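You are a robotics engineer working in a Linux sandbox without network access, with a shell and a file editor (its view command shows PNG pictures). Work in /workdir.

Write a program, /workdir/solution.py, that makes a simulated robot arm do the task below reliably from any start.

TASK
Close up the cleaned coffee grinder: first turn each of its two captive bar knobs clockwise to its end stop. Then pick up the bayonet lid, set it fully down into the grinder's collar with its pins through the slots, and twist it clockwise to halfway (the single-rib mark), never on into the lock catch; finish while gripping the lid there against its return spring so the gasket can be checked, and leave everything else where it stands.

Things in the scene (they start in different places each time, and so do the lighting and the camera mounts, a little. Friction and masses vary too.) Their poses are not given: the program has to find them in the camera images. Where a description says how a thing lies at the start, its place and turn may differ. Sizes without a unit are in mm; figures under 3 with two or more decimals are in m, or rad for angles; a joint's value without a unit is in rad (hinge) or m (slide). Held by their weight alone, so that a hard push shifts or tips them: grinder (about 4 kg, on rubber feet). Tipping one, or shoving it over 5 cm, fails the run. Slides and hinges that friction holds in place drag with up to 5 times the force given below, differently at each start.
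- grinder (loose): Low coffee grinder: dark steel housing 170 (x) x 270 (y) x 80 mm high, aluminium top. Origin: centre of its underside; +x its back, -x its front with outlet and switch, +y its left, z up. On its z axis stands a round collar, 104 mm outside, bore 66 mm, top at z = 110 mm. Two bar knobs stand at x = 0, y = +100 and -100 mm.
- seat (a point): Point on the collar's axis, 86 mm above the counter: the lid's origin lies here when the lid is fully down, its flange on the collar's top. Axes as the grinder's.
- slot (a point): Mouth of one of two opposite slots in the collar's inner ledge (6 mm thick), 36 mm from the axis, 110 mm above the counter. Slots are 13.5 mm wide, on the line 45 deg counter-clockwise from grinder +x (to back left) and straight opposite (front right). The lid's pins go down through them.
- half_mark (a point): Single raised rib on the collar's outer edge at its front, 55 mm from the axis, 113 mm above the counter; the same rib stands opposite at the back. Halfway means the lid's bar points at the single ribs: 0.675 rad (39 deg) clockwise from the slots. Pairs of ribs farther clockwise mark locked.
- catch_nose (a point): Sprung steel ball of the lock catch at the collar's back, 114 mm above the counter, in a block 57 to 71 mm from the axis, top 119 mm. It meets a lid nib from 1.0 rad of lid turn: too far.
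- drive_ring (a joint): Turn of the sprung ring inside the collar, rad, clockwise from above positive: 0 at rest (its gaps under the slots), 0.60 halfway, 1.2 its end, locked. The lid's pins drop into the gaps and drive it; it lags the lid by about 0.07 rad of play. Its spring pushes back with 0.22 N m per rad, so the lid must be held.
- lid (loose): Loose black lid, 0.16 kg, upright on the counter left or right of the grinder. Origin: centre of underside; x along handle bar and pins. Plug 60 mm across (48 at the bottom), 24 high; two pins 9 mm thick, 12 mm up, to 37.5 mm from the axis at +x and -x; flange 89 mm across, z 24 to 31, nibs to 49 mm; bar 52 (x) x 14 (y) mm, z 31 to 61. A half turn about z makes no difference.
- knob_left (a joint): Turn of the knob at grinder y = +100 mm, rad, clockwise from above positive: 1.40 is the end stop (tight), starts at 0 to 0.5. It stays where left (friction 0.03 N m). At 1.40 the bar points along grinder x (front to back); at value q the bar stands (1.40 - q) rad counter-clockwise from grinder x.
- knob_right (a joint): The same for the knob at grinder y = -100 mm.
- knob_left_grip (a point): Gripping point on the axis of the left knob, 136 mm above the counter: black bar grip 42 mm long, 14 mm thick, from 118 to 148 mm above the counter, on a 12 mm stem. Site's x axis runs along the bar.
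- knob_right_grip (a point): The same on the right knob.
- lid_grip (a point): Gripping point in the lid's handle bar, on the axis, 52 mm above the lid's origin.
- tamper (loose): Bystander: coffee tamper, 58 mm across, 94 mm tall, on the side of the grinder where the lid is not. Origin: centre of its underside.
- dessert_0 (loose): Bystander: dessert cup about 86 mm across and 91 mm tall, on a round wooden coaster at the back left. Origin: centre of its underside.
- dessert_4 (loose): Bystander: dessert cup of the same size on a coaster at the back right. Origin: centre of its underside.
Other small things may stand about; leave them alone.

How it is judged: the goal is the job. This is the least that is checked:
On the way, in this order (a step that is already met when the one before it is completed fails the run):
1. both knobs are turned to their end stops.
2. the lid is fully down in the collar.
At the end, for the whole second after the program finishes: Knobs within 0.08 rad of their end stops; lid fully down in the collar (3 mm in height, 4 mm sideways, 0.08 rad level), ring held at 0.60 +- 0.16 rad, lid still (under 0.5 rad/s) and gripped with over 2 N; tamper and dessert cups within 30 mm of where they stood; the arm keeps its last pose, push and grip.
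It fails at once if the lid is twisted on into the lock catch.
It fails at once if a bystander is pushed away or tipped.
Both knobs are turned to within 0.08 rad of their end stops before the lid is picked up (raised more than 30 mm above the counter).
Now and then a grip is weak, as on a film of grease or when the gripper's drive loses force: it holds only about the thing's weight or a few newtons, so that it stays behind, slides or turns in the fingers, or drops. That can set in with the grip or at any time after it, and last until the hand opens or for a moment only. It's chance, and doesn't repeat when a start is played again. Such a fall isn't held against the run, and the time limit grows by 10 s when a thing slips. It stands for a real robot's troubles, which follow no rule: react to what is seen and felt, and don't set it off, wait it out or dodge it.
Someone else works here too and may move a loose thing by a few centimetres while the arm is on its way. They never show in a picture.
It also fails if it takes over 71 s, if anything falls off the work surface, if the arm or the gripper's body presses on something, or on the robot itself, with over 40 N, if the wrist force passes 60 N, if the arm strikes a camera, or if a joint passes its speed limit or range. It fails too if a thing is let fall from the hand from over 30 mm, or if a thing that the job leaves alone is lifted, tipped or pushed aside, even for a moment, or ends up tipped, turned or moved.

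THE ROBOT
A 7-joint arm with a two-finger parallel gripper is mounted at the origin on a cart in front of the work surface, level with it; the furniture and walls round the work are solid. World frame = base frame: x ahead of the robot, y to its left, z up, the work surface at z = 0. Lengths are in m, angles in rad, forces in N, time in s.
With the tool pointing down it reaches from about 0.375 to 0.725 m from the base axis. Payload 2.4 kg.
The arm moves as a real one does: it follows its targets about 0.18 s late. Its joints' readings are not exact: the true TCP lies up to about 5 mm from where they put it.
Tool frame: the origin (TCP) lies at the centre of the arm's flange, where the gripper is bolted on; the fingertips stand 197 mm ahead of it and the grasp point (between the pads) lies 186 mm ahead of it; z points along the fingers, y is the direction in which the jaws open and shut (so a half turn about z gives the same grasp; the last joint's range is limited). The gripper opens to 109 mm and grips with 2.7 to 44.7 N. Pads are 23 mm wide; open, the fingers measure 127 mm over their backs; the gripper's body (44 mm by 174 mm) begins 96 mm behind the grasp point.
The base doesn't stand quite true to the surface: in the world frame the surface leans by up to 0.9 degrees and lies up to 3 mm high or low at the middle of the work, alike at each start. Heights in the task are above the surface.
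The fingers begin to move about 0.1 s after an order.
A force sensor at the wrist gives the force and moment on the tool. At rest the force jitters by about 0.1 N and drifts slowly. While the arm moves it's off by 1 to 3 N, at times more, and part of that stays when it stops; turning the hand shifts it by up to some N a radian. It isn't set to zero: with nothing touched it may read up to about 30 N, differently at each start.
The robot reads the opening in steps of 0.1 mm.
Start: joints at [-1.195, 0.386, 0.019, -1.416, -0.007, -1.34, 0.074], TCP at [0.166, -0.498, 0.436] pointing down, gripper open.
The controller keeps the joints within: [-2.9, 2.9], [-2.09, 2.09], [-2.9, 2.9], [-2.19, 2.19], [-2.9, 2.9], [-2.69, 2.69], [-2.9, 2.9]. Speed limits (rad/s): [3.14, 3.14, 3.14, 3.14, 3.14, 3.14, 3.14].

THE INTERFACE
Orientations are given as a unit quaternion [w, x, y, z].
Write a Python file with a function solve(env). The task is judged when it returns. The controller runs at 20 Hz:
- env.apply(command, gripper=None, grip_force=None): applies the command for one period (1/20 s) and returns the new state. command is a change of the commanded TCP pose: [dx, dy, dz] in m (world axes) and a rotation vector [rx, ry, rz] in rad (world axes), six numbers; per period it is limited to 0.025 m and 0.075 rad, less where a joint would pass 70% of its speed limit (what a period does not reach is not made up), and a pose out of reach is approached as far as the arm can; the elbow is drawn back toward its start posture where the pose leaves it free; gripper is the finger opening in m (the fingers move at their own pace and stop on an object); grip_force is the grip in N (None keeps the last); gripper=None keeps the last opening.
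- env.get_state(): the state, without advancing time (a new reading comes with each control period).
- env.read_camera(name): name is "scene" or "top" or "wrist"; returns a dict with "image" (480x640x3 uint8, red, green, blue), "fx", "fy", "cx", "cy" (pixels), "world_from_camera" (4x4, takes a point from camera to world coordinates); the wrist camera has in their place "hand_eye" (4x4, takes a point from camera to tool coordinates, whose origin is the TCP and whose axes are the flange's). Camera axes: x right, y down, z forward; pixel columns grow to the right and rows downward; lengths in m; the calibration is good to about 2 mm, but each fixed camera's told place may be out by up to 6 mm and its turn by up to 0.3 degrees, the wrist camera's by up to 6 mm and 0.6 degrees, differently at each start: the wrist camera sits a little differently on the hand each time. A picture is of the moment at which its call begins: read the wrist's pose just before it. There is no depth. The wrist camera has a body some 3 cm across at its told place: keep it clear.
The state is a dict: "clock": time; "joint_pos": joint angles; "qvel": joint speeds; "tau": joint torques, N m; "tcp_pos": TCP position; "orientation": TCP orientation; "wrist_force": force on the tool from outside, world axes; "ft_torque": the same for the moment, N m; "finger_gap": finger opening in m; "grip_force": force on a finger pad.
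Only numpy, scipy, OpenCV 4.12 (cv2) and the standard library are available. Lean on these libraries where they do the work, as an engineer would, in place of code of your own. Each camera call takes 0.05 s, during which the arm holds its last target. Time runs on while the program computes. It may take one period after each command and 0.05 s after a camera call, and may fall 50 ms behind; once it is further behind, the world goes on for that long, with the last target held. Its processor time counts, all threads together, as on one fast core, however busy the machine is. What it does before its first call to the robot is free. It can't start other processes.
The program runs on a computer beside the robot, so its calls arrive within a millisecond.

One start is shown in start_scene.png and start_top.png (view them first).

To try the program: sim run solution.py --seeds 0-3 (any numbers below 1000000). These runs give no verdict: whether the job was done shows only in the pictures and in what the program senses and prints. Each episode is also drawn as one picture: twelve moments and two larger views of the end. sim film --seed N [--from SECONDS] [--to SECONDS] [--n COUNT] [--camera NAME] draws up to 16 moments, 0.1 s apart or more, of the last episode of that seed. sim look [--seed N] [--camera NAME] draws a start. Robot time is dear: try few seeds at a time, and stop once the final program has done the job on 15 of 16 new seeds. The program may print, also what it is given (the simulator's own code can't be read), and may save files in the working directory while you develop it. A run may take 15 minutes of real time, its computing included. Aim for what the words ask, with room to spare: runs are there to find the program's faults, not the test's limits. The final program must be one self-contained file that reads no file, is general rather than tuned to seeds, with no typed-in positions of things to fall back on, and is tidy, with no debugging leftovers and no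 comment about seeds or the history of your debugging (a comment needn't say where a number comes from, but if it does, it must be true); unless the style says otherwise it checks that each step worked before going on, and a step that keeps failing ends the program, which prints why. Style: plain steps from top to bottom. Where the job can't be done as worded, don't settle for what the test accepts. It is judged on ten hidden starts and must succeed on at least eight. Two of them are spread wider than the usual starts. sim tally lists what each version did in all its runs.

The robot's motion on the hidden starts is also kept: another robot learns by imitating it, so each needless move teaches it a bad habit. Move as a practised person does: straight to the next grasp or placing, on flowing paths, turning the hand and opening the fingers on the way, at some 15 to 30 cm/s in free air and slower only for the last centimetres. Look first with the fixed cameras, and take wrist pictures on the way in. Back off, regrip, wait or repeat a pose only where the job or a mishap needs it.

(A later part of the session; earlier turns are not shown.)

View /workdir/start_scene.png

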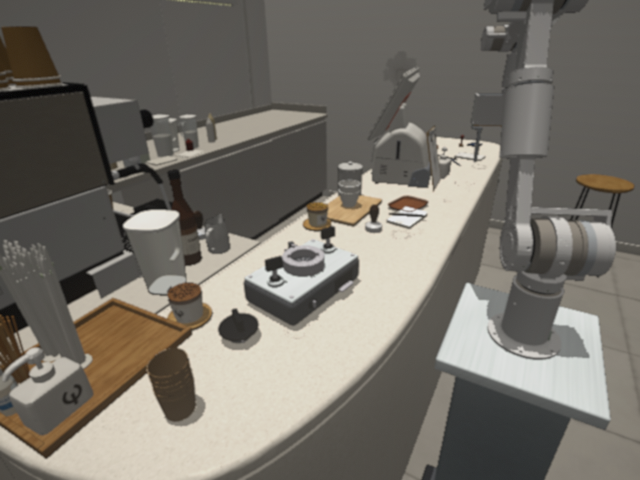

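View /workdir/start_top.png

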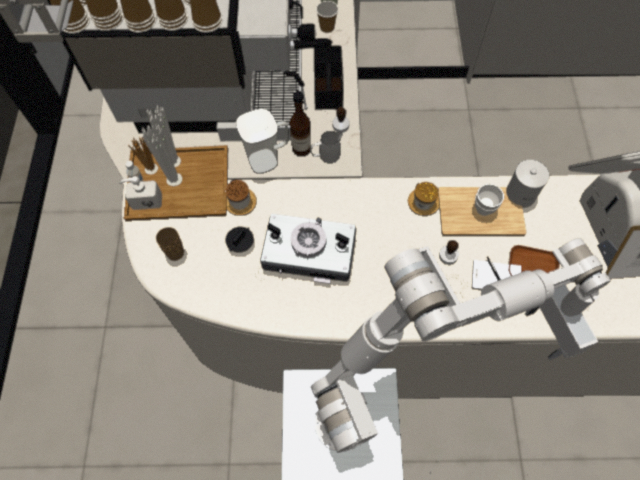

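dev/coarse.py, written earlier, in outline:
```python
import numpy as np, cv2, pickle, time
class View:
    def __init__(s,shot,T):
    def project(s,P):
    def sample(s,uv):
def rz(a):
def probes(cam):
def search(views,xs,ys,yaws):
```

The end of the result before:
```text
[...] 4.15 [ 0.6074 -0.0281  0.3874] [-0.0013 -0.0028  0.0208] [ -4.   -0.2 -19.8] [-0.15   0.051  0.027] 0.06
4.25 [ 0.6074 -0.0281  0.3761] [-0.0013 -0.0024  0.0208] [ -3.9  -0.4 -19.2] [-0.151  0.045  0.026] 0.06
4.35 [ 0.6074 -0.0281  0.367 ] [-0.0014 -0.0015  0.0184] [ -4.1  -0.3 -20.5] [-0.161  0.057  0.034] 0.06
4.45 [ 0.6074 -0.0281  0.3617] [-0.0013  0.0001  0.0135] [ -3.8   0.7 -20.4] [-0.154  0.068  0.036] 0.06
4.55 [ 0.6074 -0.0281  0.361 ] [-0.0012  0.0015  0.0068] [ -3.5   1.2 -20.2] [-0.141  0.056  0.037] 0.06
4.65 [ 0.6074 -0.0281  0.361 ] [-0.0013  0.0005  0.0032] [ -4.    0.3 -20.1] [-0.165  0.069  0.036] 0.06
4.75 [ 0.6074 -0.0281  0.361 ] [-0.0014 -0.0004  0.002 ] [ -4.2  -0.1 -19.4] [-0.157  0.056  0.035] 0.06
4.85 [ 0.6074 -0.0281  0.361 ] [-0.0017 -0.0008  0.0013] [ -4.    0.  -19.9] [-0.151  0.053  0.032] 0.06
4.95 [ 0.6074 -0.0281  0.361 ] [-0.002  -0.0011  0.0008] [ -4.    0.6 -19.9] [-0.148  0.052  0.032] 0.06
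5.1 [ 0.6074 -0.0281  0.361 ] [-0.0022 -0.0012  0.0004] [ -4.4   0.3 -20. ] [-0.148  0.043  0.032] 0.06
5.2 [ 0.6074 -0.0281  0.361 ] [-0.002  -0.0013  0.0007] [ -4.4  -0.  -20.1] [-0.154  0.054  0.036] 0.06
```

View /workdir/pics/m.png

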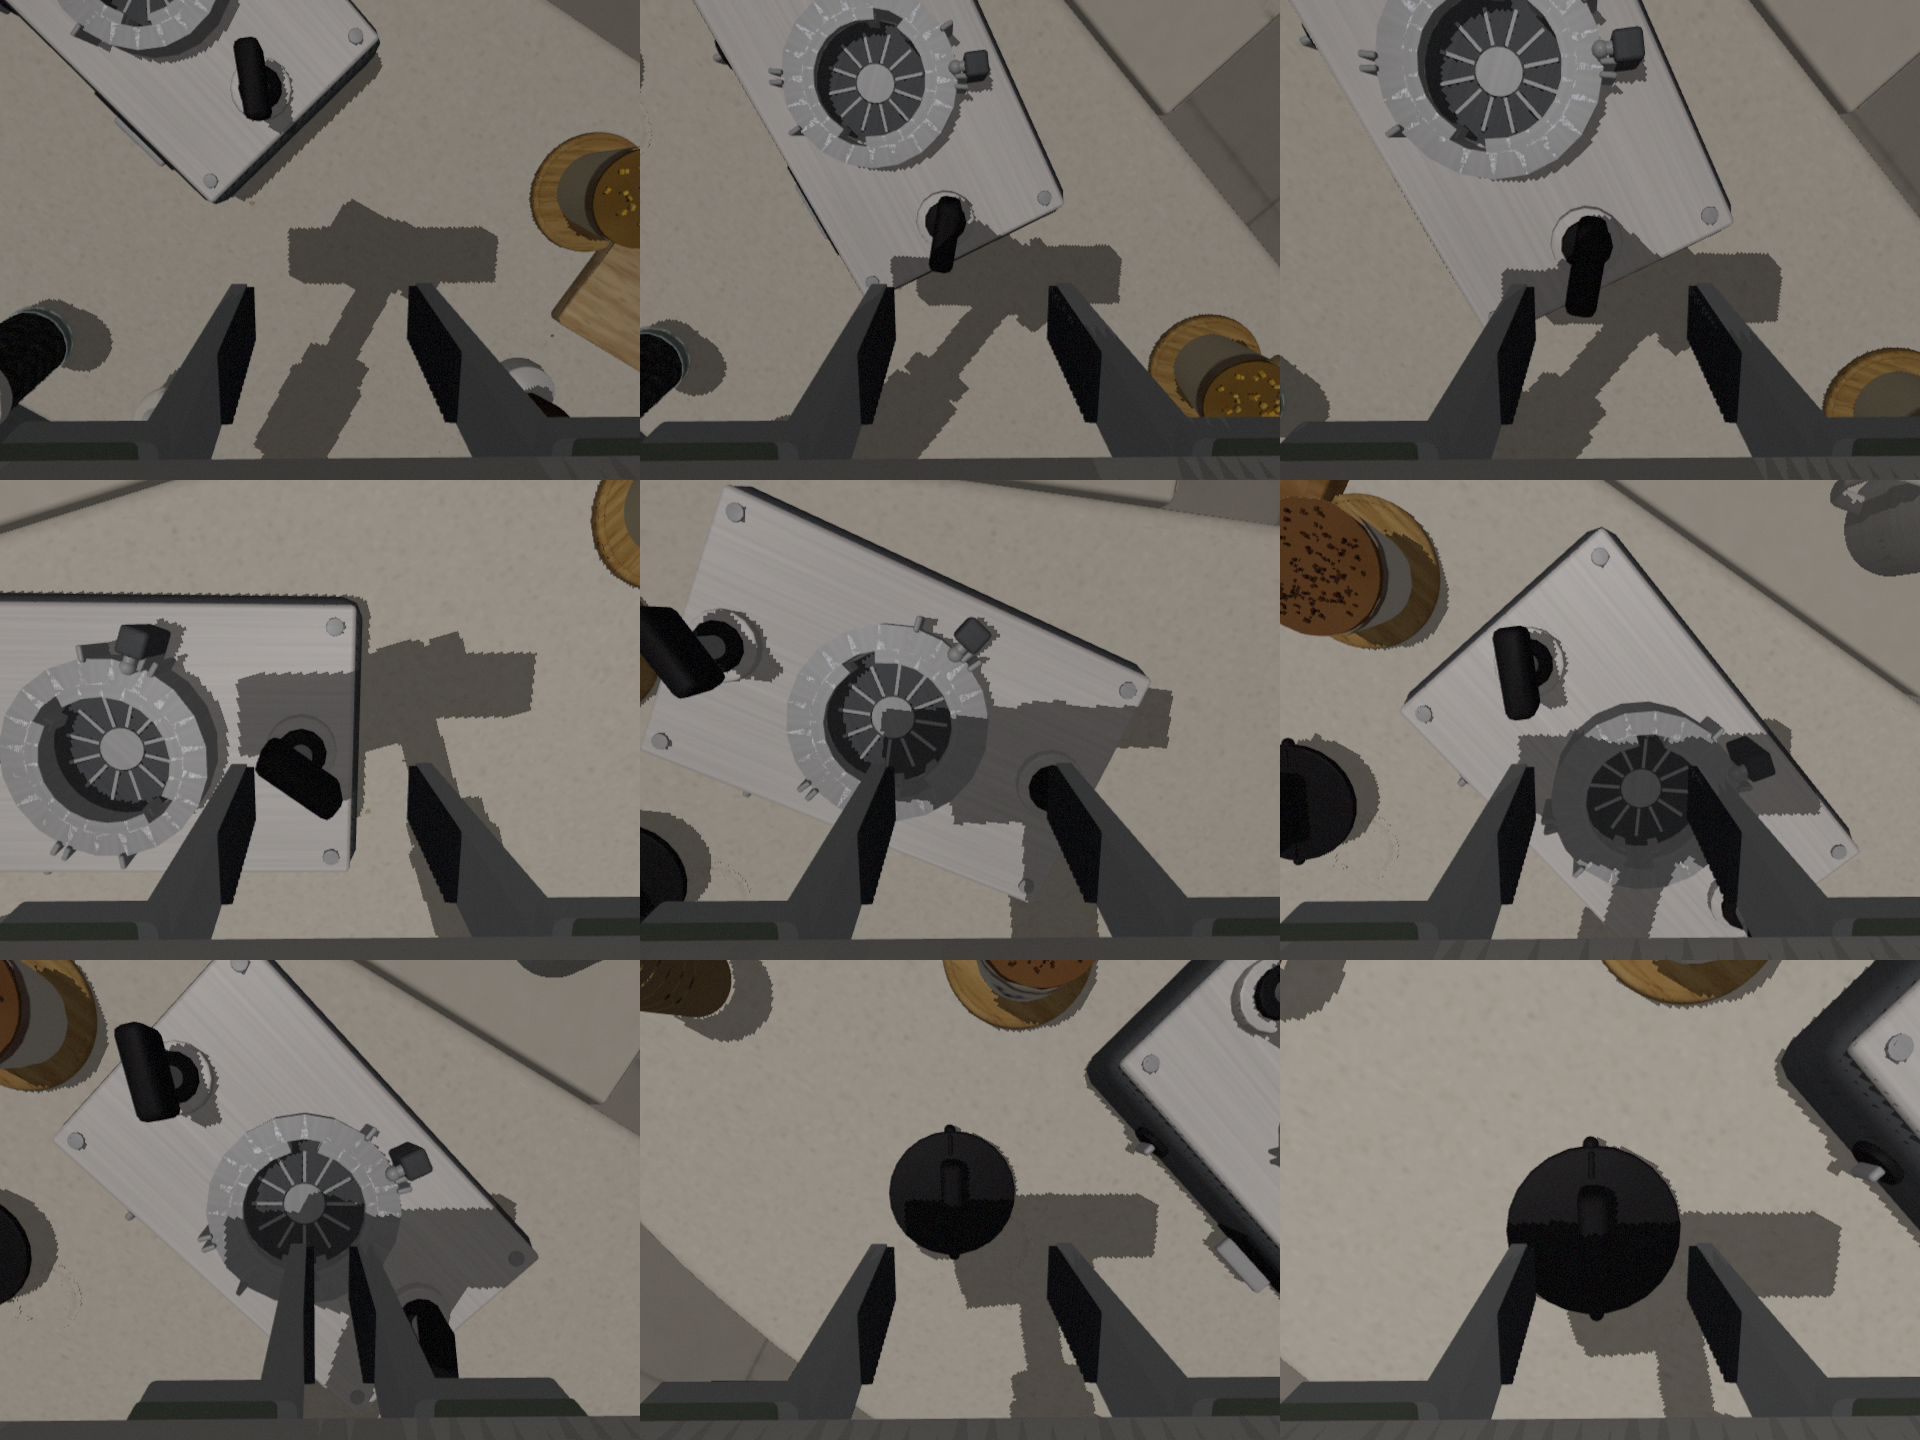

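```bash
cd /workdir; cat > dev/z.py <<'E'
import sys; sys.path.insert(0,'dev')
from coarse import *
from scipy.spatial.transform import Rotation as R
log,pics=pickle.load(open('data/fly.pkl','rb'))
def br(i): return np.clip(255*(i/180.)**.6,0,255).astype(np.uint8)[:,:,::-1]
Z=lambda im,x,y,w,h,f: cv2.resize(br(im[y:y+h,x:x+w]),None,fx=f,fy=f,interpolation=cv2.INTER_CUBIC)
d=pickle.load(open('data/s0.pkl','rb'))
v=View(d['wrist'],np.array(d['wrist']['hand_eye']))
a=[]
for sg,x in((-1,80),(1,430)):
    im=Z(v.rgb,x,275,160,160,4)
    u=v.project(np.array([[.0115,sg*.05444,.197],[-.0115,sg*.05444,.197],[-.0115,sg*.05444,.14],[.0115,sg*.05444,.14]])); print(u)
    cv2.polylines(im,[((u-[x,275]+.5)*4).astype(int)],True,(0,0,255)); a.append(im)
a.append(Z(pics[4][2]['image'],220,210,160,160,4))
b=[Z(pics[3][2]['image'],230,190,160,160,4),Z(pics[9][2]['image'],230,155,160,160,4),Z(pics[4][2]['image'],0,100,320,320,2)]
cv2.imwrite('pics/m.png',np.vstack([np.hstack(a),np.hstack(b)]))
E
python3 dev/z.py
```

View /workdir/pics/m.png

```text
[[184.35144935 271.33596113]
 [187.90627956 326.54983204]
 [134.418133   407.12223199]
 [127.21323246 331.29241299]]
[[464.05203586 271.4008204 ]
 [460.07758596 326.62487284]
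 [519.48607992 407.25303097]
 [527.52717645 331.40429649]]
```

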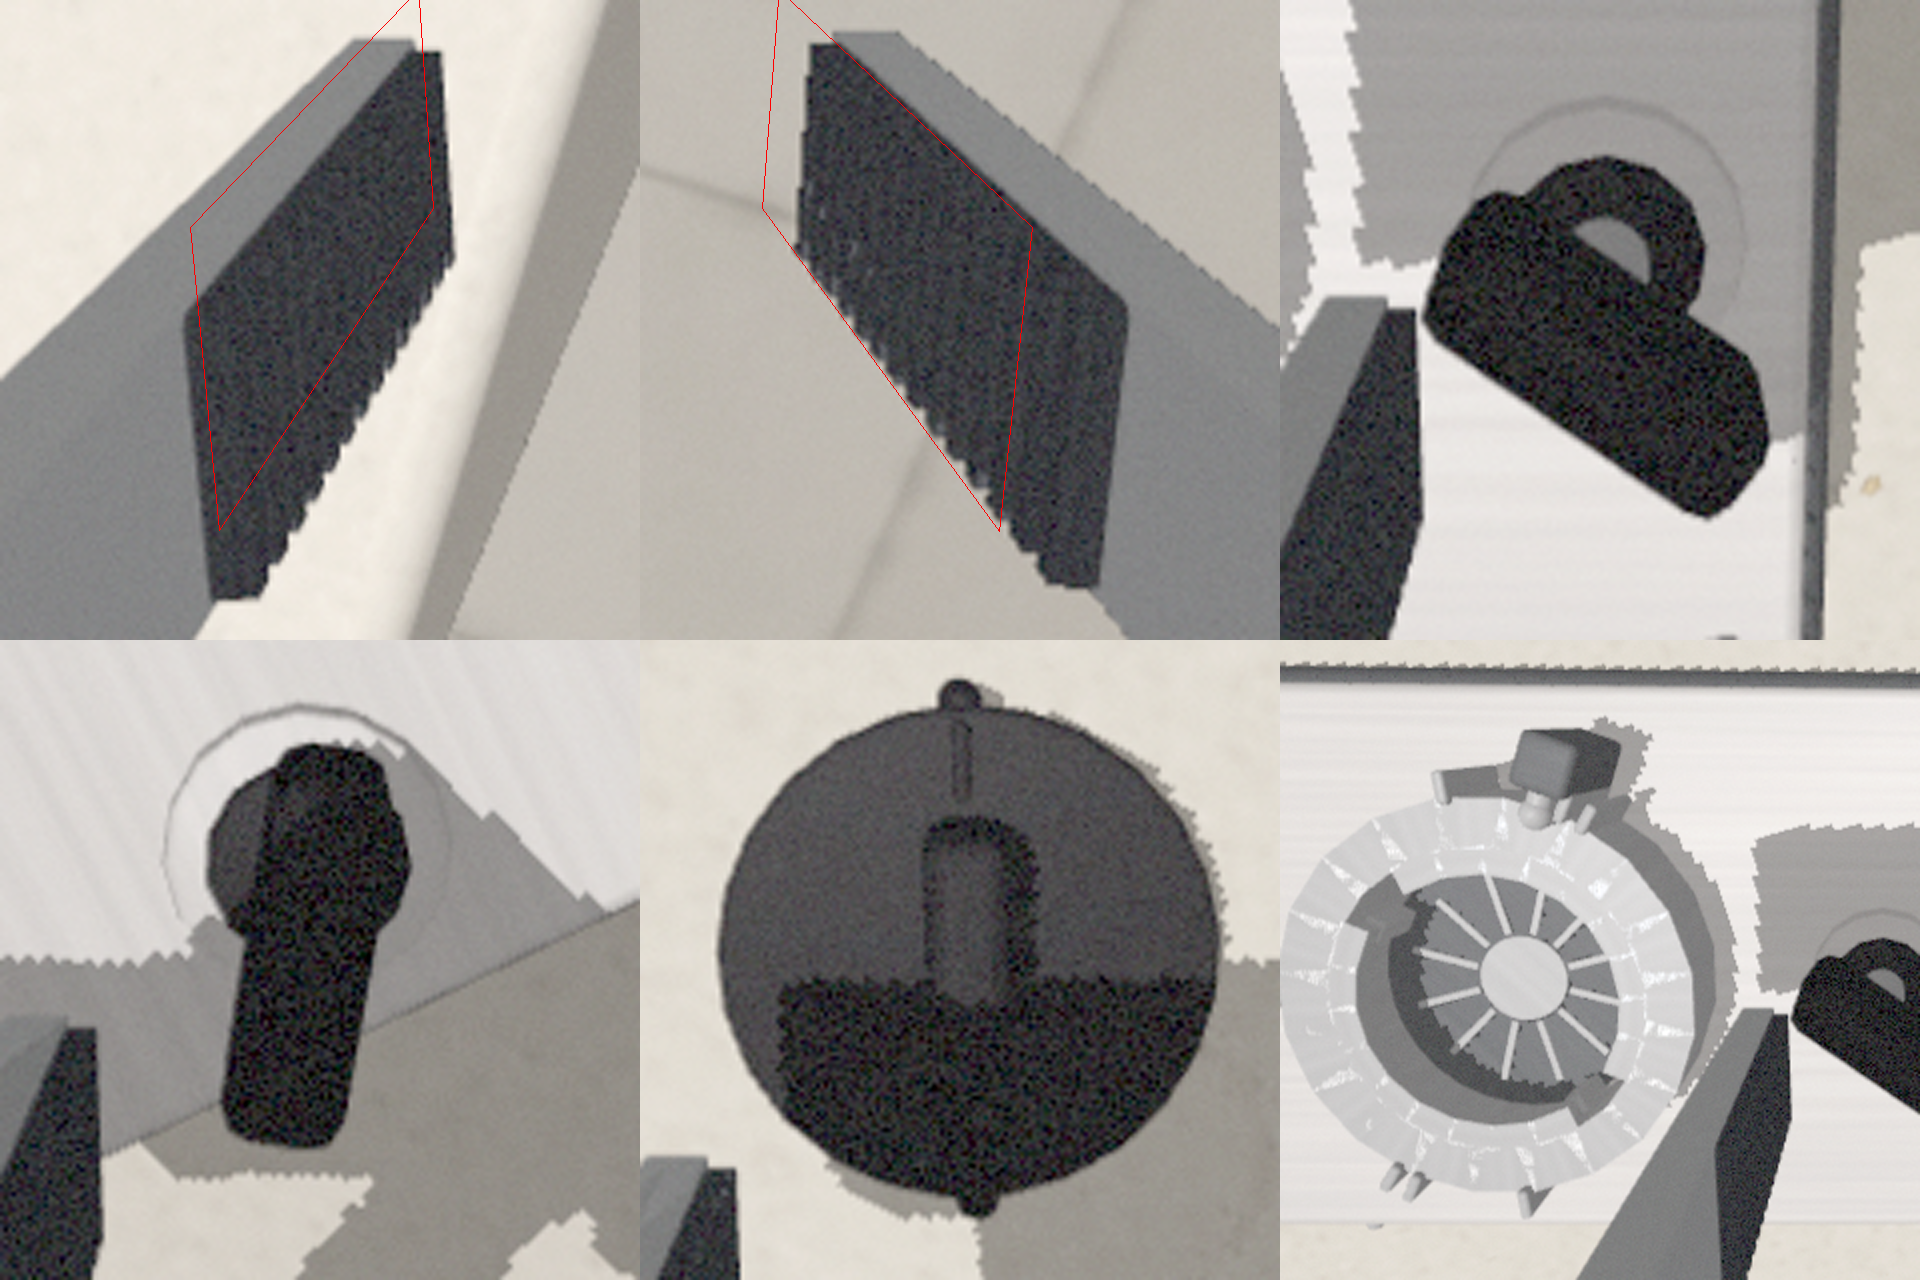

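```bash
cd /workdir; cat > dev/ba.py <<'E'
import sys; sys.path.insert(0,'dev')
from coarse import *
from scipy.spatial.transform import Rotation as R
from scipy.optimize import least_squares
np.set_printoptions(precision=4,suppress=True,linewidth=200)
log,pics=pickle.load(open('data/fly.pkl','rb'))
O={1:dict(BR=(355,36),FR=(210,180)),2:dict(BR=(404,198),H=(235,83)),3:dict(BR=(430,215),H=(219,71)),4:dict(BR=(335,146),FR=(331,377),H=(122,269)),5:dict(BL=(96,32),FL=(20,261),BR=(488,210),H=(253,237)),6:dict(BL=(320,77),FL=(144,234),BR=(558,372),H=(361,308)),8:dict(FL=(76,181),BR=(516,299),H=(304,244))}
def M(r,t):
    T=np.eye(4);T[:3,:3]=r.as_matrix();T[:3,3]=t;return T
def HE(p):
    H=np.array(pics[0][2]['hand_eye']).copy(); H[:3,3]+=p[:3]; H[:3,:3]=R.from_rotvec(p[3:6]).as_matrix()@H[:3,:3]; return H
def view(i,p):
    s=pics[i][1]; return View(pics[i][2],M(R.from_quat(s['orientation'],scalar_first=True),s['tcp_pos'])@HE(p))
def res(p):
    G=M(R.from_rotvec(p[9:12]),p[6:9]);r=[]
    for i,o in O.items():
        v=view(i,p)
        for k,u in o.items():
            P=[0,0,p[14]] if k=='H' else [p[12]*(1 if k[0]=='B' else -1),p[13]*(1 if k[1]=='L' else -1),.081]
            r+=list(v.project(G[:3,:3]@P+G[:3,3])-u)
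    return np.r_[r,p[:3]/.01,p[3:6]/.02]
s=least_squares(res,np.r_[np.zeros(6),.635,.068,0,0,0,-.28,.07,.12,.085]);p=s.x
print(p,s.fun.round(1)); print(np.sqrt(np.diag(np.linalg.inv(s.jac.T@s.jac)))*.5)
G=M(R.from_rotvec(p[9:12]),p[6:9])
out=[]
for i,z in((4,.08),(6,.08),(4,.11),(3,.11)):
    X,Y=np.meshgrid(np.arange(100,-100,-1/3)/1e3,np.arange(150,-150,-1/3)/1e3,indexing='ij')
    v=view(i,p);u=v.project(np.stack([X,Y,X*0+z],-1)@G[:3,:3].T+G[:3,3]).astype(np.float32)
    im=cv2.remap(v.rgb[:,:,::-1],u,None,cv2.INTER_CUBIC); im=cv2.convertScaleAbs(im,alpha=1.4)
    if z==.08:
        cv2.rectangle(im,(45,45),(855,555),(0,0,255));cv2.rectangle(im,(60,60),(840,540),(0,255,0))
    else:
        for r in(33,52):cv2.circle(im,(450,300),r*3,(0,0,255))
    out.append(im)
cv2.imwrite('pics/m.png',np.vstack([np.hstack(out[:2]),np.hstack(out[2:])]))
d=pickle.load(open('data/s0.pkl','rb'));v=View(d['wrist'],HE(p))
for sg,x,pts in((-1,80,[(441,51),(455,258),(262,598),(210,600),(183,320),(415,51),(415,40),(354,40)]),(1,430,[(171,45),(154,250),(408,586),(457,588),(490,310),(194,45),(194,33),(257,33)])):
    for q in pts:
        u=np.array(q)/4-.5+[x,275]; r=v.T[:3,:3]@np.r_[(u-v.c)/v.f,1]
        print(u,(v.T[:3,3]+r*(sg*.05444-v.T[1,3])/r[1])*1e3,(v.T[:3,3]+r*(.197-v.T[2,3])/r[2])*1e3)
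E
python3 dev/ba.py
```

View /workdir/pics/m.png

```text
[ 0.0031 -0.0059  0.     -0.0146  0.0026 -0.0019  0.6321  0.0809  0.0011  0.0012  0.0106 -0.2895  0.0678  0.1176  0.0857] [ 0.4 -0.3 -0.1  0.2 -0.3 -0.2  0.   0.4 -0.4 -0.1  0.1  0.3  0.   0.3  0.   0.1 -0.2 -0.3 -0.1  0.   0.2 -0.1 -0.1  0.2  0.   0.1  0.   0.1 -0.2 -0.1  0.3 -0.1 -0.1  0.6 -0.1 -0.3  0.1 -0.4  0.3
 -0.5  0.3 -0.6  0.  -0.7  0.1 -0.1]
[0.0008 0.0009 0.005  0.0028 0.0027 0.0012 0.0004 0.0003 0.005  0.0031 0.0052 0.0011 0.0001 0.0001 0.0005]
[189.75 287.25] [ 10.3339 -54.44   192.1577] [  8.731  -55.7229 197.    ]
[193.25 339.  ] [-11.0815 -54.44   192.7798] [-12.9962 -55.554  197.    ]
[145. 424.] [-11.0676 -54.44   137.1887] [-51.0537 -77.7102 197.    ]
[132.  424.5] [ -5.4748 -54.44   128.6448] [-51.2477 -83.1231 197.    ]
[125.25 354.5 ] [ 14.0228 -54.44   128.5339] [-19.5868 -83.1989 197.    ]
[183.25 287.25] [ 13.2546 -54.44   183.3534] [  8.7377 -58.2501 197.    ]
[183.25 284.5 ] [ 14.2198 -54.44   183.5747] [  9.8613 -58.1833 197.    ]
[168.  284.5] [ 19.9188 -54.44   166.0588] [  9.8765 -64.1007 197.    ]
[472.25 285.75] [  9.6293  54.44   195.2584] [  9.056   55.0679 197.    ]
[468. 337.] [-11.9654  54.44   195.5641] [-12.6138  54.9568 197.    ]
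[531.5 421. ] [-12.6175  54.44   139.7206] [-50.8428  84.6597 197.    ]
[543.75 421.5 ] [ -8.5491  54.44   133.3597] [-51.1181  89.8973 197.    ]
[552. 352.] [ 11.7911  54.44   133.4077] [-19.3359  89.8556 197.    ]
[478.   285.75] [ 11.6096  54.44   189.2257] [  9.0501  57.3427 197.    ]
[478.   282.75] [ 12.7123  54.44   189.47  ] [ 10.2857  57.2474 197.    ]
[493.75 282.75] [ 17.4073  54.44   174.8583] [ 10.2701  63.4733 197.    ]
```

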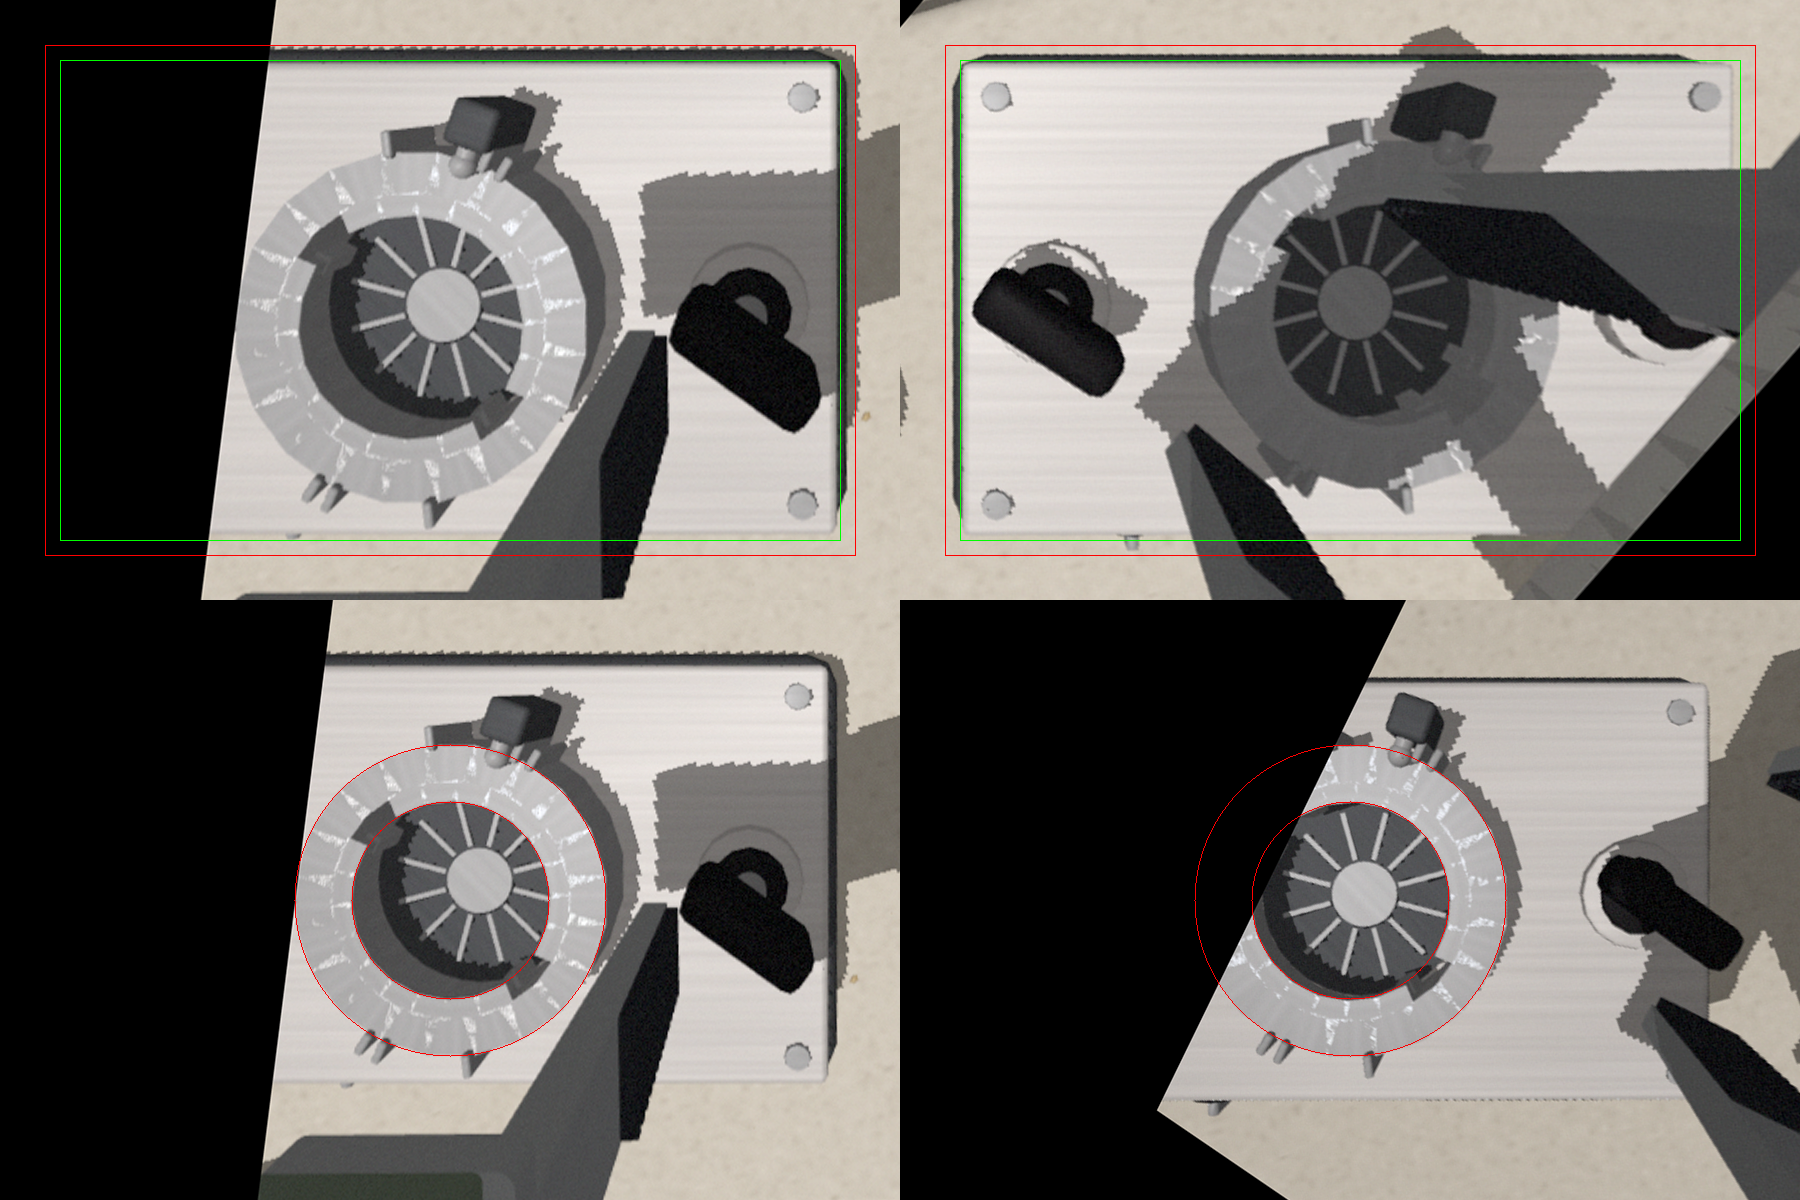

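```bash
cd /workdir; python3 -c "
import numpy as np,pickle
from scipy.spatial.transform import Rotation as R
log,pics=pickle.load(open('data/fly.pkl','rb'))
np.set_printoptions(precision=3,suppress=True,linewidth=220)
for p,s in log[50:200:2]: print('%.2f'%s['clock'],((s['tcp_pos']-p)*1e3).round(1),(R.from_quat(s['orientation'],scalar_first=True).apply([0,0,186])[:2]).round(1),s['joint_pos'],s['qvel'].round(2))
for t,s,_ in pics: print(t,R.from_quat(s['orientation'],scalar_first=True).as_euler('xyz'))
"
```

```text
2.70 [-20.9 -17.9   2.7] [1.5 0. ] [-0.354  0.428  0.443 -1.379 -0.183 -1.366 -0.525] [ 0.23  0.2   0.07  0.3  -0.1  -0.16 -0.22]
2.80 [-20.9 -19.7   2.5] [ 0.8 -0.3] [-0.332  0.449  0.446 -1.348 -0.194 -1.382 -0.549] [ 0.21  0.21  0.04  0.32 -0.09 -0.18 -0.26]
2.90 [-18.5 -19.    2.3] [ 0.8 -0.2] [-0.311  0.47   0.449 -1.316 -0.203 -1.395 -0.575] [ 0.23  0.2   0.02  0.31 -0.08 -0.13 -0.25]
3.00 [-14.7 -14.8   2.2] [ 0.9 -0.1] [-0.287  0.489  0.45  -1.286 -0.21  -1.407 -0.599] [ 0.23  0.18 -0.    0.28 -0.06 -0.11 -0.22]
3.10 [-9.6 -7.4  1.9] [1.3 0.3] [-0.265  0.505  0.449 -1.261 -0.214 -1.415 -0.619] [ 0.19  0.13  0.02  0.21  0.   -0.03 -0.18]
3.20 [-4.8 -1.4  1.7] [1.5 0.8] [-0.249  0.516  0.446 -1.243 -0.214 -1.421 -0.634] [ 0.13  0.08 -0.1   0.14  0.01 -0.05 -0.12]
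3.30 [-2.9 -2.1  1.4] [ 1.2 -0. ] [-0.239  0.521  0.431 -1.233 -0.213 -1.424 -0.643] [ 0.06  0.04 -0.14  0.08 -0.01 -0.06 -0.05]
3.40 [-2.6 -3.8  1.3] [ 0.6 -0. ] [-0.233  0.524  0.418 -1.227 -0.207 -1.429 -0.65 ] [ 0.06  0.02 -0.13  0.04  0.06 -0.04 -0.06]
3.50 [-2.3 -4.4  1.3] [0.5 0.1] [-0.227  0.525  0.405 -1.223 -0.201 -1.429 -0.656] [ 0.07  0.01 -0.12  0.03  0.06 -0.   -0.05]
3.60 [-2.  -3.5  1.3] [0.7 0.2] [-0.218  0.526  0.393 -1.221 -0.195 -1.427 -0.661] [ 0.09  0.01 -0.12  0.03  0.06  0.01 -0.05]
3.75 [-1.7 -0.6  2. ] [0.8 0.3] [-0.203  0.527  0.376 -1.217 -0.187 -1.426 -0.668] [ 0.09  0.01 -0.09  0.02  0.04  0.01 -0.03]
3.85 [-1.4  1.4  6.8] [1.  0.6] [-0.196  0.528  0.369 -1.216 -0.182 -1.423 -0.671] [ 0.05  0.01 -0.08 -0.    0.05  0.05 -0.04]
3.95 [-0.8  0.1 13.9] [1.8 0.5] [-0.19   0.53   0.356 -1.218 -0.178 -1.414 -0.674] [ 0.05  0.02 -0.17 -0.07  0.05  0.16 -0.03]
4.05 [-0.9 -2.  18.6] [1.7 0.3] [-0.187  0.533  0.342 -1.23  -0.173 -1.397 -0.677] [ 0.04  0.05 -0.13 -0.16  0.05  0.18 -0.03]
4.15 [-1.3 -2.8 20.8] [1.2 0.3] [-0.182  0.539  0.329 -1.249 -0.169 -1.374 -0.68 ] [ 0.06  0.06 -0.13 -0.2   0.04  0.27 -0.03]
4.25 [-1.3 -2.4 20.8] [1.1 0.4] [-0.175  0.545  0.316 -1.27  -0.165 -1.346 -0.682] [ 0.08  0.07 -0.13 -0.21  0.04  0.29 -0.02]
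4.35 [-1.4 -1.5 18.4] [1.  0.4] [-0.167  0.553  0.303 -1.29  -0.161 -1.317 -0.685] [ 0.09  0.07 -0.13 -0.19  0.04  0.27 -0.02]
4.45 [-1.3  0.1 13.5] [0.9 0.5] [-0.159  0.559  0.292 -1.307 -0.157 -1.292 -0.687] [ 0.06  0.06 -0.07 -0.15  0.05  0.22 -0.03]
4.55 [-1.2  1.5  6.8] [0.9 0.9] [-0.153  0.565  0.285 -1.319 -0.153 -1.274 -0.69 ] [ 0.07  0.04 -0.11 -0.08  0.08  0.15 -0.06]
4.65 [-1.3  0.5  3.2] [0.9 0.7] [-0.148  0.568  0.274 -1.324 -0.15  -1.265 -0.693] [ 0.04  0.02 -0.11 -0.02  0.04  0.05 -0.03]
4.75 [-1.4 -0.4  2. ] [1.  0.5] [-0.143  0.569  0.264 -1.324 -0.146 -1.261 -0.696] [ 0.04  0.01 -0.09  0.    0.04  0.03 -0.03]
4.85 [-1.7 -0.8  1.3] [0.9 0.5] [-0.139  0.57   0.255 -1.324 -0.141 -1.26  -0.699] [ 0.04  0.01 -0.08  0.    0.04  0.01 -0.03]
4.95 [-2.  -1.1  0.8] [0.7 0.4] [-0.135  0.571  0.247 -1.324 -0.137 -1.259 -0.702] [ 0.04  0.01 -0.08  0.    0.04  0.   -0.03]
5.10 [-2.2 -1.2  0.4] [0.6 0.4] [-0.129  0.572  0.237 -1.323 -0.132 -1.258 -0.707] [ 0.03  0.01 -0.06  0.02  0.03  0.   -0.02]
5.20 [-2.  -1.3  0.7] [0.7 0.4] [-0.125  0.573  0.23  -1.321 -0.129 -1.258 -0.706] [ 0.05  0.01 -0.08  0.02  0.04  0.    0.1 ]
5.30 [-1.8 -1.4  0.9] [0.9 0.4] [-0.118  0.574  0.22  -1.318 -0.123 -1.258 -0.689] [ 0.08  0.01 -0.13  0.03  0.07  0.    0.28]
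5.40 [-1.8 -1.4  1. ] [0.9 0.3] [-0.109  0.575  0.203 -1.315 -0.114 -1.258 -0.649] [ 0.11  0.02 -0.19  0.04  0.1   0.    0.51]
5.50 [-1.7 -1.4  1. ] [0.9 0.3] [-0.096  0.578  0.182 -1.311 -0.103 -1.257 -0.587] [ 0.14  0.03 -0.24  0.05  0.13  0.    0.73]
5.60 [-1.7 -1.4  0.9] [0.9 0.2] [-0.08   0.581  0.156 -1.306 -0.089 -1.257 -0.505] [ 0.16  0.03 -0.27  0.05  0.15  0.    0.9 ]
5.70 [-1.7 -1.3  0.9] [0.9 0.1] [-0.063  0.584  0.128 -1.3   -0.074 -1.257 -0.408] [ 0.17  0.04 -0.29  0.06  0.16  0.    1.02]
5.80 [-1.7 -1.3  0.9] [ 0.9 -0.1] [-0.046  0.588  0.098 -1.295 -0.058 -1.257 -0.302] [ 0.17  0.04 -0.3   0.06  0.16 -0.    1.09]
5.90 [-1.7 -1.3  0.9] [ 1.  -0.2] [-0.029  0.592  0.069 -1.289 -0.042 -1.257 -0.191] [ 0.17  0.04 -0.29  0.06  0.16  0.    1.11]
6.00 [-1.6 -1.2  0.9] [ 1.  -0.3] [-0.013  0.597  0.041 -1.283 -0.026 -1.257 -0.08 ] [ 0.15  0.04 -0.27  0.05  0.15  0.    1.12]
6.10 [-1.6 -1.2  0.9] [ 1.  -0.4] [ 0.002  0.601  0.016 -1.278 -0.012 -1.257  0.025] [ 0.13  0.04 -0.23  0.05  0.13 -0.01  1.01]
6.20 [-1.6 -1.2  0.9] [ 1.  -0.5] [ 0.014  0.604 -0.005 -1.274  0.    -1.258  0.116] [ 0.11  0.03 -0.19  0.04  0.11 -0.01  0.83]
6.30 [-1.6 -1.1  0.9] [ 0.9 -0.6] [ 0.023  0.607 -0.021 -1.271  0.009 -1.259  0.19 ] [ 0.07  0.02 -0.13  0.03  0.07 -0.01  0.63]
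6.40 [-1.6 -1.1  0.9] [ 0.9 -0.6] [ 0.028  0.609 -0.03  -1.269  0.015 -1.259  0.24 ] [ 0.03  0.01 -0.06  0.01  0.03 -0.    0.38]
6.50 [-1.6 -1.1  1. ] [ 0.9 -0.7] [ 0.03   0.609 -0.033 -1.268  0.016 -1.26   0.266] [ 0.    0.   -0.    0.    0.   -0.01  0.16]
6.60 [-1.6 -1.1  1. ] [ 0.8 -0.7] [ 0.03   0.609 -0.033 -1.268  0.016 -1.26   0.276] [ 0.   -0.    0.   -0.   -0.   -0.    0.06]
6.70 [-1.5 -0.8  0.9] [ 0.8 -0.7] [ 0.03   0.609 -0.032 -1.268  0.015 -1.26   0.28 ] [-0.01 -0.    0.03 -0.   -0.02 -0.    0.03]
6.80 [-1.2 -0.6  0.8] [ 0.8 -0.7] [ 0.028  0.609 -0.028 -1.268  0.013 -1.26   0.283] [-0.02 -0.    0.04  0.   -0.02  0.    0.02]
6.95 [-1.1 -1.6  0.5] [ 0.8 -0.7] [ 0.025  0.609 -0.023 -1.268  0.01  -1.26   0.285] [-0.02 -0.    0.03  0.   -0.02 -0.    0.01]
7.05 [-2.5 -6.9 -0. ] [ 0.7 -0.8] [ 0.023  0.609 -0.02  -1.268  0.008 -1.26   0.284] [-0.01  0.    0.05  0.   -0.03 -0.01 -0.05]
7.15 [ -5.  -15.4  -1.1] [ 0.4 -0.7] [ 0.021  0.609 -0.012 -1.268  0.003 -1.262  0.274] [-0.02 -0.    0.11 -0.   -0.06 -0.03 -0.17]
7.25 [ -7.6 -25.3  -1.5] [ 0.2 -1. ] [ 0.021  0.609  0.001 -1.265 -0.006 -1.266  0.25 ] [ 0.05 -0.    0.16  0.08 -0.08 -0.05 -0.29]
7.35 [ -9.4 -30.1  -0.4] [ 0.8 -0.6] [ 0.029  0.609  0.021 -1.255 -0.016 -1.273  0.214] [ 0.09  0.    0.22  0.11 -0.13 -0.08 -0.43]
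7.45 [-10.7 -34.5   0.6] [ 1.3 -0.6] [ 0.039  0.612  0.045 -1.242 -0.031 -1.282  0.165] [ 0.11  0.05  0.26  0.16 -0.15 -0.11 -0.54]
7.55 [-11.5 -37.5   0.5] [ 1.4 -0.5] [ 0.051  0.618  0.073 -1.224 -0.048 -1.294  0.106] [ 0.13  0.08  0.29  0.2  -0.18 -0.13 -0.63]
7.65 [-11.8 -39.    0.4] [ 1.4 -0.3] [ 0.064  0.627  0.104 -1.201 -0.066 -1.309  0.039] [ 0.14  0.1   0.31  0.25 -0.19 -0.16 -0.69]
7.80 [ -9.9 -29.6   0.9] [2.2 0.1] [ 0.089  0.643  0.144 -1.166 -0.091 -1.328 -0.055] [ 0.15  0.1   0.26  0.23 -0.11 -0.13 -0.52]
7.90 [-11.1 -32.7   0.8] [ 1.5 -0.1] [ 0.101  0.654  0.169 -1.14  -0.108 -1.348 -0.114] [ 0.11  0.13  0.26  0.29 -0.17 -0.26 -0.64]
8.00 [-10.5 -33.2   0.9] [1.5 0. ] [ 0.113  0.669  0.195 -1.109 -0.125 -1.367 -0.182] [ 0.13  0.15  0.26  0.33 -0.18 -0.2  -0.68]
8.10 [ -9.4 -29.8   1.2] [1.5 0.2] [ 0.127  0.684  0.22  -1.076 -0.142 -1.387 -0.25 ] [ 0.16  0.16  0.23  0.33 -0.16 -0.2  -0.69]
8.25 [ -6.7 -16.6   1.8] [2.1 0.8] [ 0.149  0.705  0.248 -1.034 -0.161 -1.408 -0.33 ] [ 0.09  0.11  0.12  0.22 -0.12 -0.16 -0.41]
8.35 [ -5.9 -13.6   2.3] [1.5 0.4] [ 0.158  0.715  0.258 -1.013 -0.171 -1.425 -0.369] [ 0.09  0.1   0.09  0.2  -0.07 -0.16 -0.36]
8.45 [-3.9 -6.9  2.7] [1.7 0.6] [ 0.167  0.724  0.265 -0.995 -0.176 -1.433 -0.399] [ 0.07  0.07  0.03  0.14 -0.03 -0.04 -0.22]
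8.55 [-2.5 -3.   2.5] [1.7 0.7] [ 0.172  0.729  0.266 -0.984 -0.177 -1.438 -0.414] [ 0.04  0.04 -0.    0.07 -0.   -0.07 -0.1 ]
8.65 [-2.1 -1.6  2. ] [1.4 0.4] [ 0.176  0.732  0.263 -0.979 -0.176 -1.441 -0.422] [ 0.03  0.02 -0.05  0.04  0.03 -0.02 -0.05]
8.75 [-1.9 -1.5  1.7] [1.1 0.4] [ 0.179  0.734  0.257 -0.977 -0.173 -1.443 -0.425] [ 0.03  0.01 -0.06  0.02  0.04 -0.02 -0.03]
8.85 [-1.9 -1.6  1.5] [0.7 0.2] [ 0.181  0.735  0.251 -0.975 -0.169 -1.445 -0.428] [ 0.03  0.01 -0.06  0.01  0.04  0.01 -0.02]
9.00 [-1.6 -0.9  1.3] [0.8 0.3] [ 0.185  0.737  0.244 -0.973 -0.164 -1.444 -0.431] [ 0.02  0.01 -0.04  0.01  0.03  0.01 -0.01]
9.10 [-0.1  4.   1.2] [0.9 0.4] [ 0.187  0.737  0.239 -0.973 -0.161 -1.443 -0.431] [ 0.01  0.   -0.05 -0.    0.04  0.02  0.  ]
9.20 [ 2.9 11.   0.2] [1.4 0.6] [ 0.187  0.736  0.231 -0.976 -0.156 -1.436 -0.428] [-0.01 -0.02 -0.09 -0.11  0.09  0.15  0.07]
9.30 [ 4.2 17.7 -1. ] [0.9 0.6] [ 0.183  0.73   0.22  -0.991 -0.146 -1.428 -0.419] [-0.06 -0.1  -0.14 -0.18  0.1   0.1   0.12]
9.40 [ 5.2 21.3 -0.3] [1.  0.4] [ 0.175  0.718  0.205 -1.013 -0.136 -1.417 -0.405] [-0.1  -0.14 -0.17 -0.23  0.12  0.12  0.16]
9.50 [ 5.6 22.8  0.5] [1.1 0.3] [ 0.164  0.704  0.188 -1.037 -0.123 -1.404 -0.387] [-0.12 -0.15 -0.18 -0.26  0.13  0.13  0.19]
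9.60 [ 5.6 22.4  1. ] [1.1 0.2] [ 0.152  0.69   0.17  -1.063 -0.11  -1.391 -0.367] [-0.13 -0.14 -0.18 -0.26  0.13  0.12  0.2 ]
9.70 [ 4.7 20.2  1.2] [ 0.6 -0. ] [ 0.139  0.676  0.152 -1.088 -0.098 -1.381 -0.347] [-0.13 -0.13 -0.17 -0.23  0.12  0.08  0.2 ]
9.80 [ 3.7 16.2  1.3] [ 0.7 -0. ] [ 0.127  0.665  0.136 -1.109 -0.087 -1.369 -0.329] [-0.12 -0.1  -0.15 -0.19  0.1   0.11  0.17]
9.90 [2.2 9.7 1.4] [ 0.9 -0. ] [ 0.115  0.656  0.123 -1.126 -0.078 -1.359 -0.314] [-0.11 -0.08 -0.11 -0.14  0.08  0.08  0.13]
10.00 [0.4 0.7 1.4] [ 1.  -0.3] [ 0.106  0.65   0.113 -1.138 -0.072 -1.353 -0.304] [-0.04 -0.04 -0.11 -0.08  0.04  0.05  0.09]
10.10 [-0.8 -1.5  1.3] [1.  0.1] [ 0.104  0.647  0.109 -1.143 -0.068 -1.349 -0.299] [ 0.01 -0.02 -0.02 -0.03  0.02  0.02  0.02]
10.20 [-1.3 -1.2  1.2] [1.  0.1] [ 0.106  0.646  0.107 -1.145 -0.066 -1.348 -0.298] [ 0.02 -0.   -0.02 -0.01  0.01  0.01  0.  ]
10.30 [-1.6 -0.3  1.1] [1.  0.1] [ 0.108  0.646  0.105 -1.146 -0.065 -1.347 -0.298] [ 0.03 -0.   -0.01 -0.    0.01  0.   -0.  ]
10.40 [-1.7  0.2  1.1] [1.  0.2] [ 0.109  0.646  0.105 -1.146 -0.065 -1.347 -0.298] [-0.01  0.   -0.02 -0.    0.    0.    0.  ]
kr_hi_m [-3.141 -0.003 -0.339]
kr_hi_m [ 3.137 -0.004  0.521]
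kr_hi [ 3.14  -0.004  0.816]
kr_lo [ 3.141 -0.004  0.819]
kr_lo0 [ 3.139 -0.005 -0.282]
kl_m [ 3.139 -0.007  0.126]
kl_m [ 3.138 -0.007  0.574]
kl [ 3.139 -0.004  0.818]
col [ 3.139 -0.005  0.504]
lid_hi [ 3.139 -0.005  0.497]
lid_lo [ 3.139 -0.005  0.498]
```

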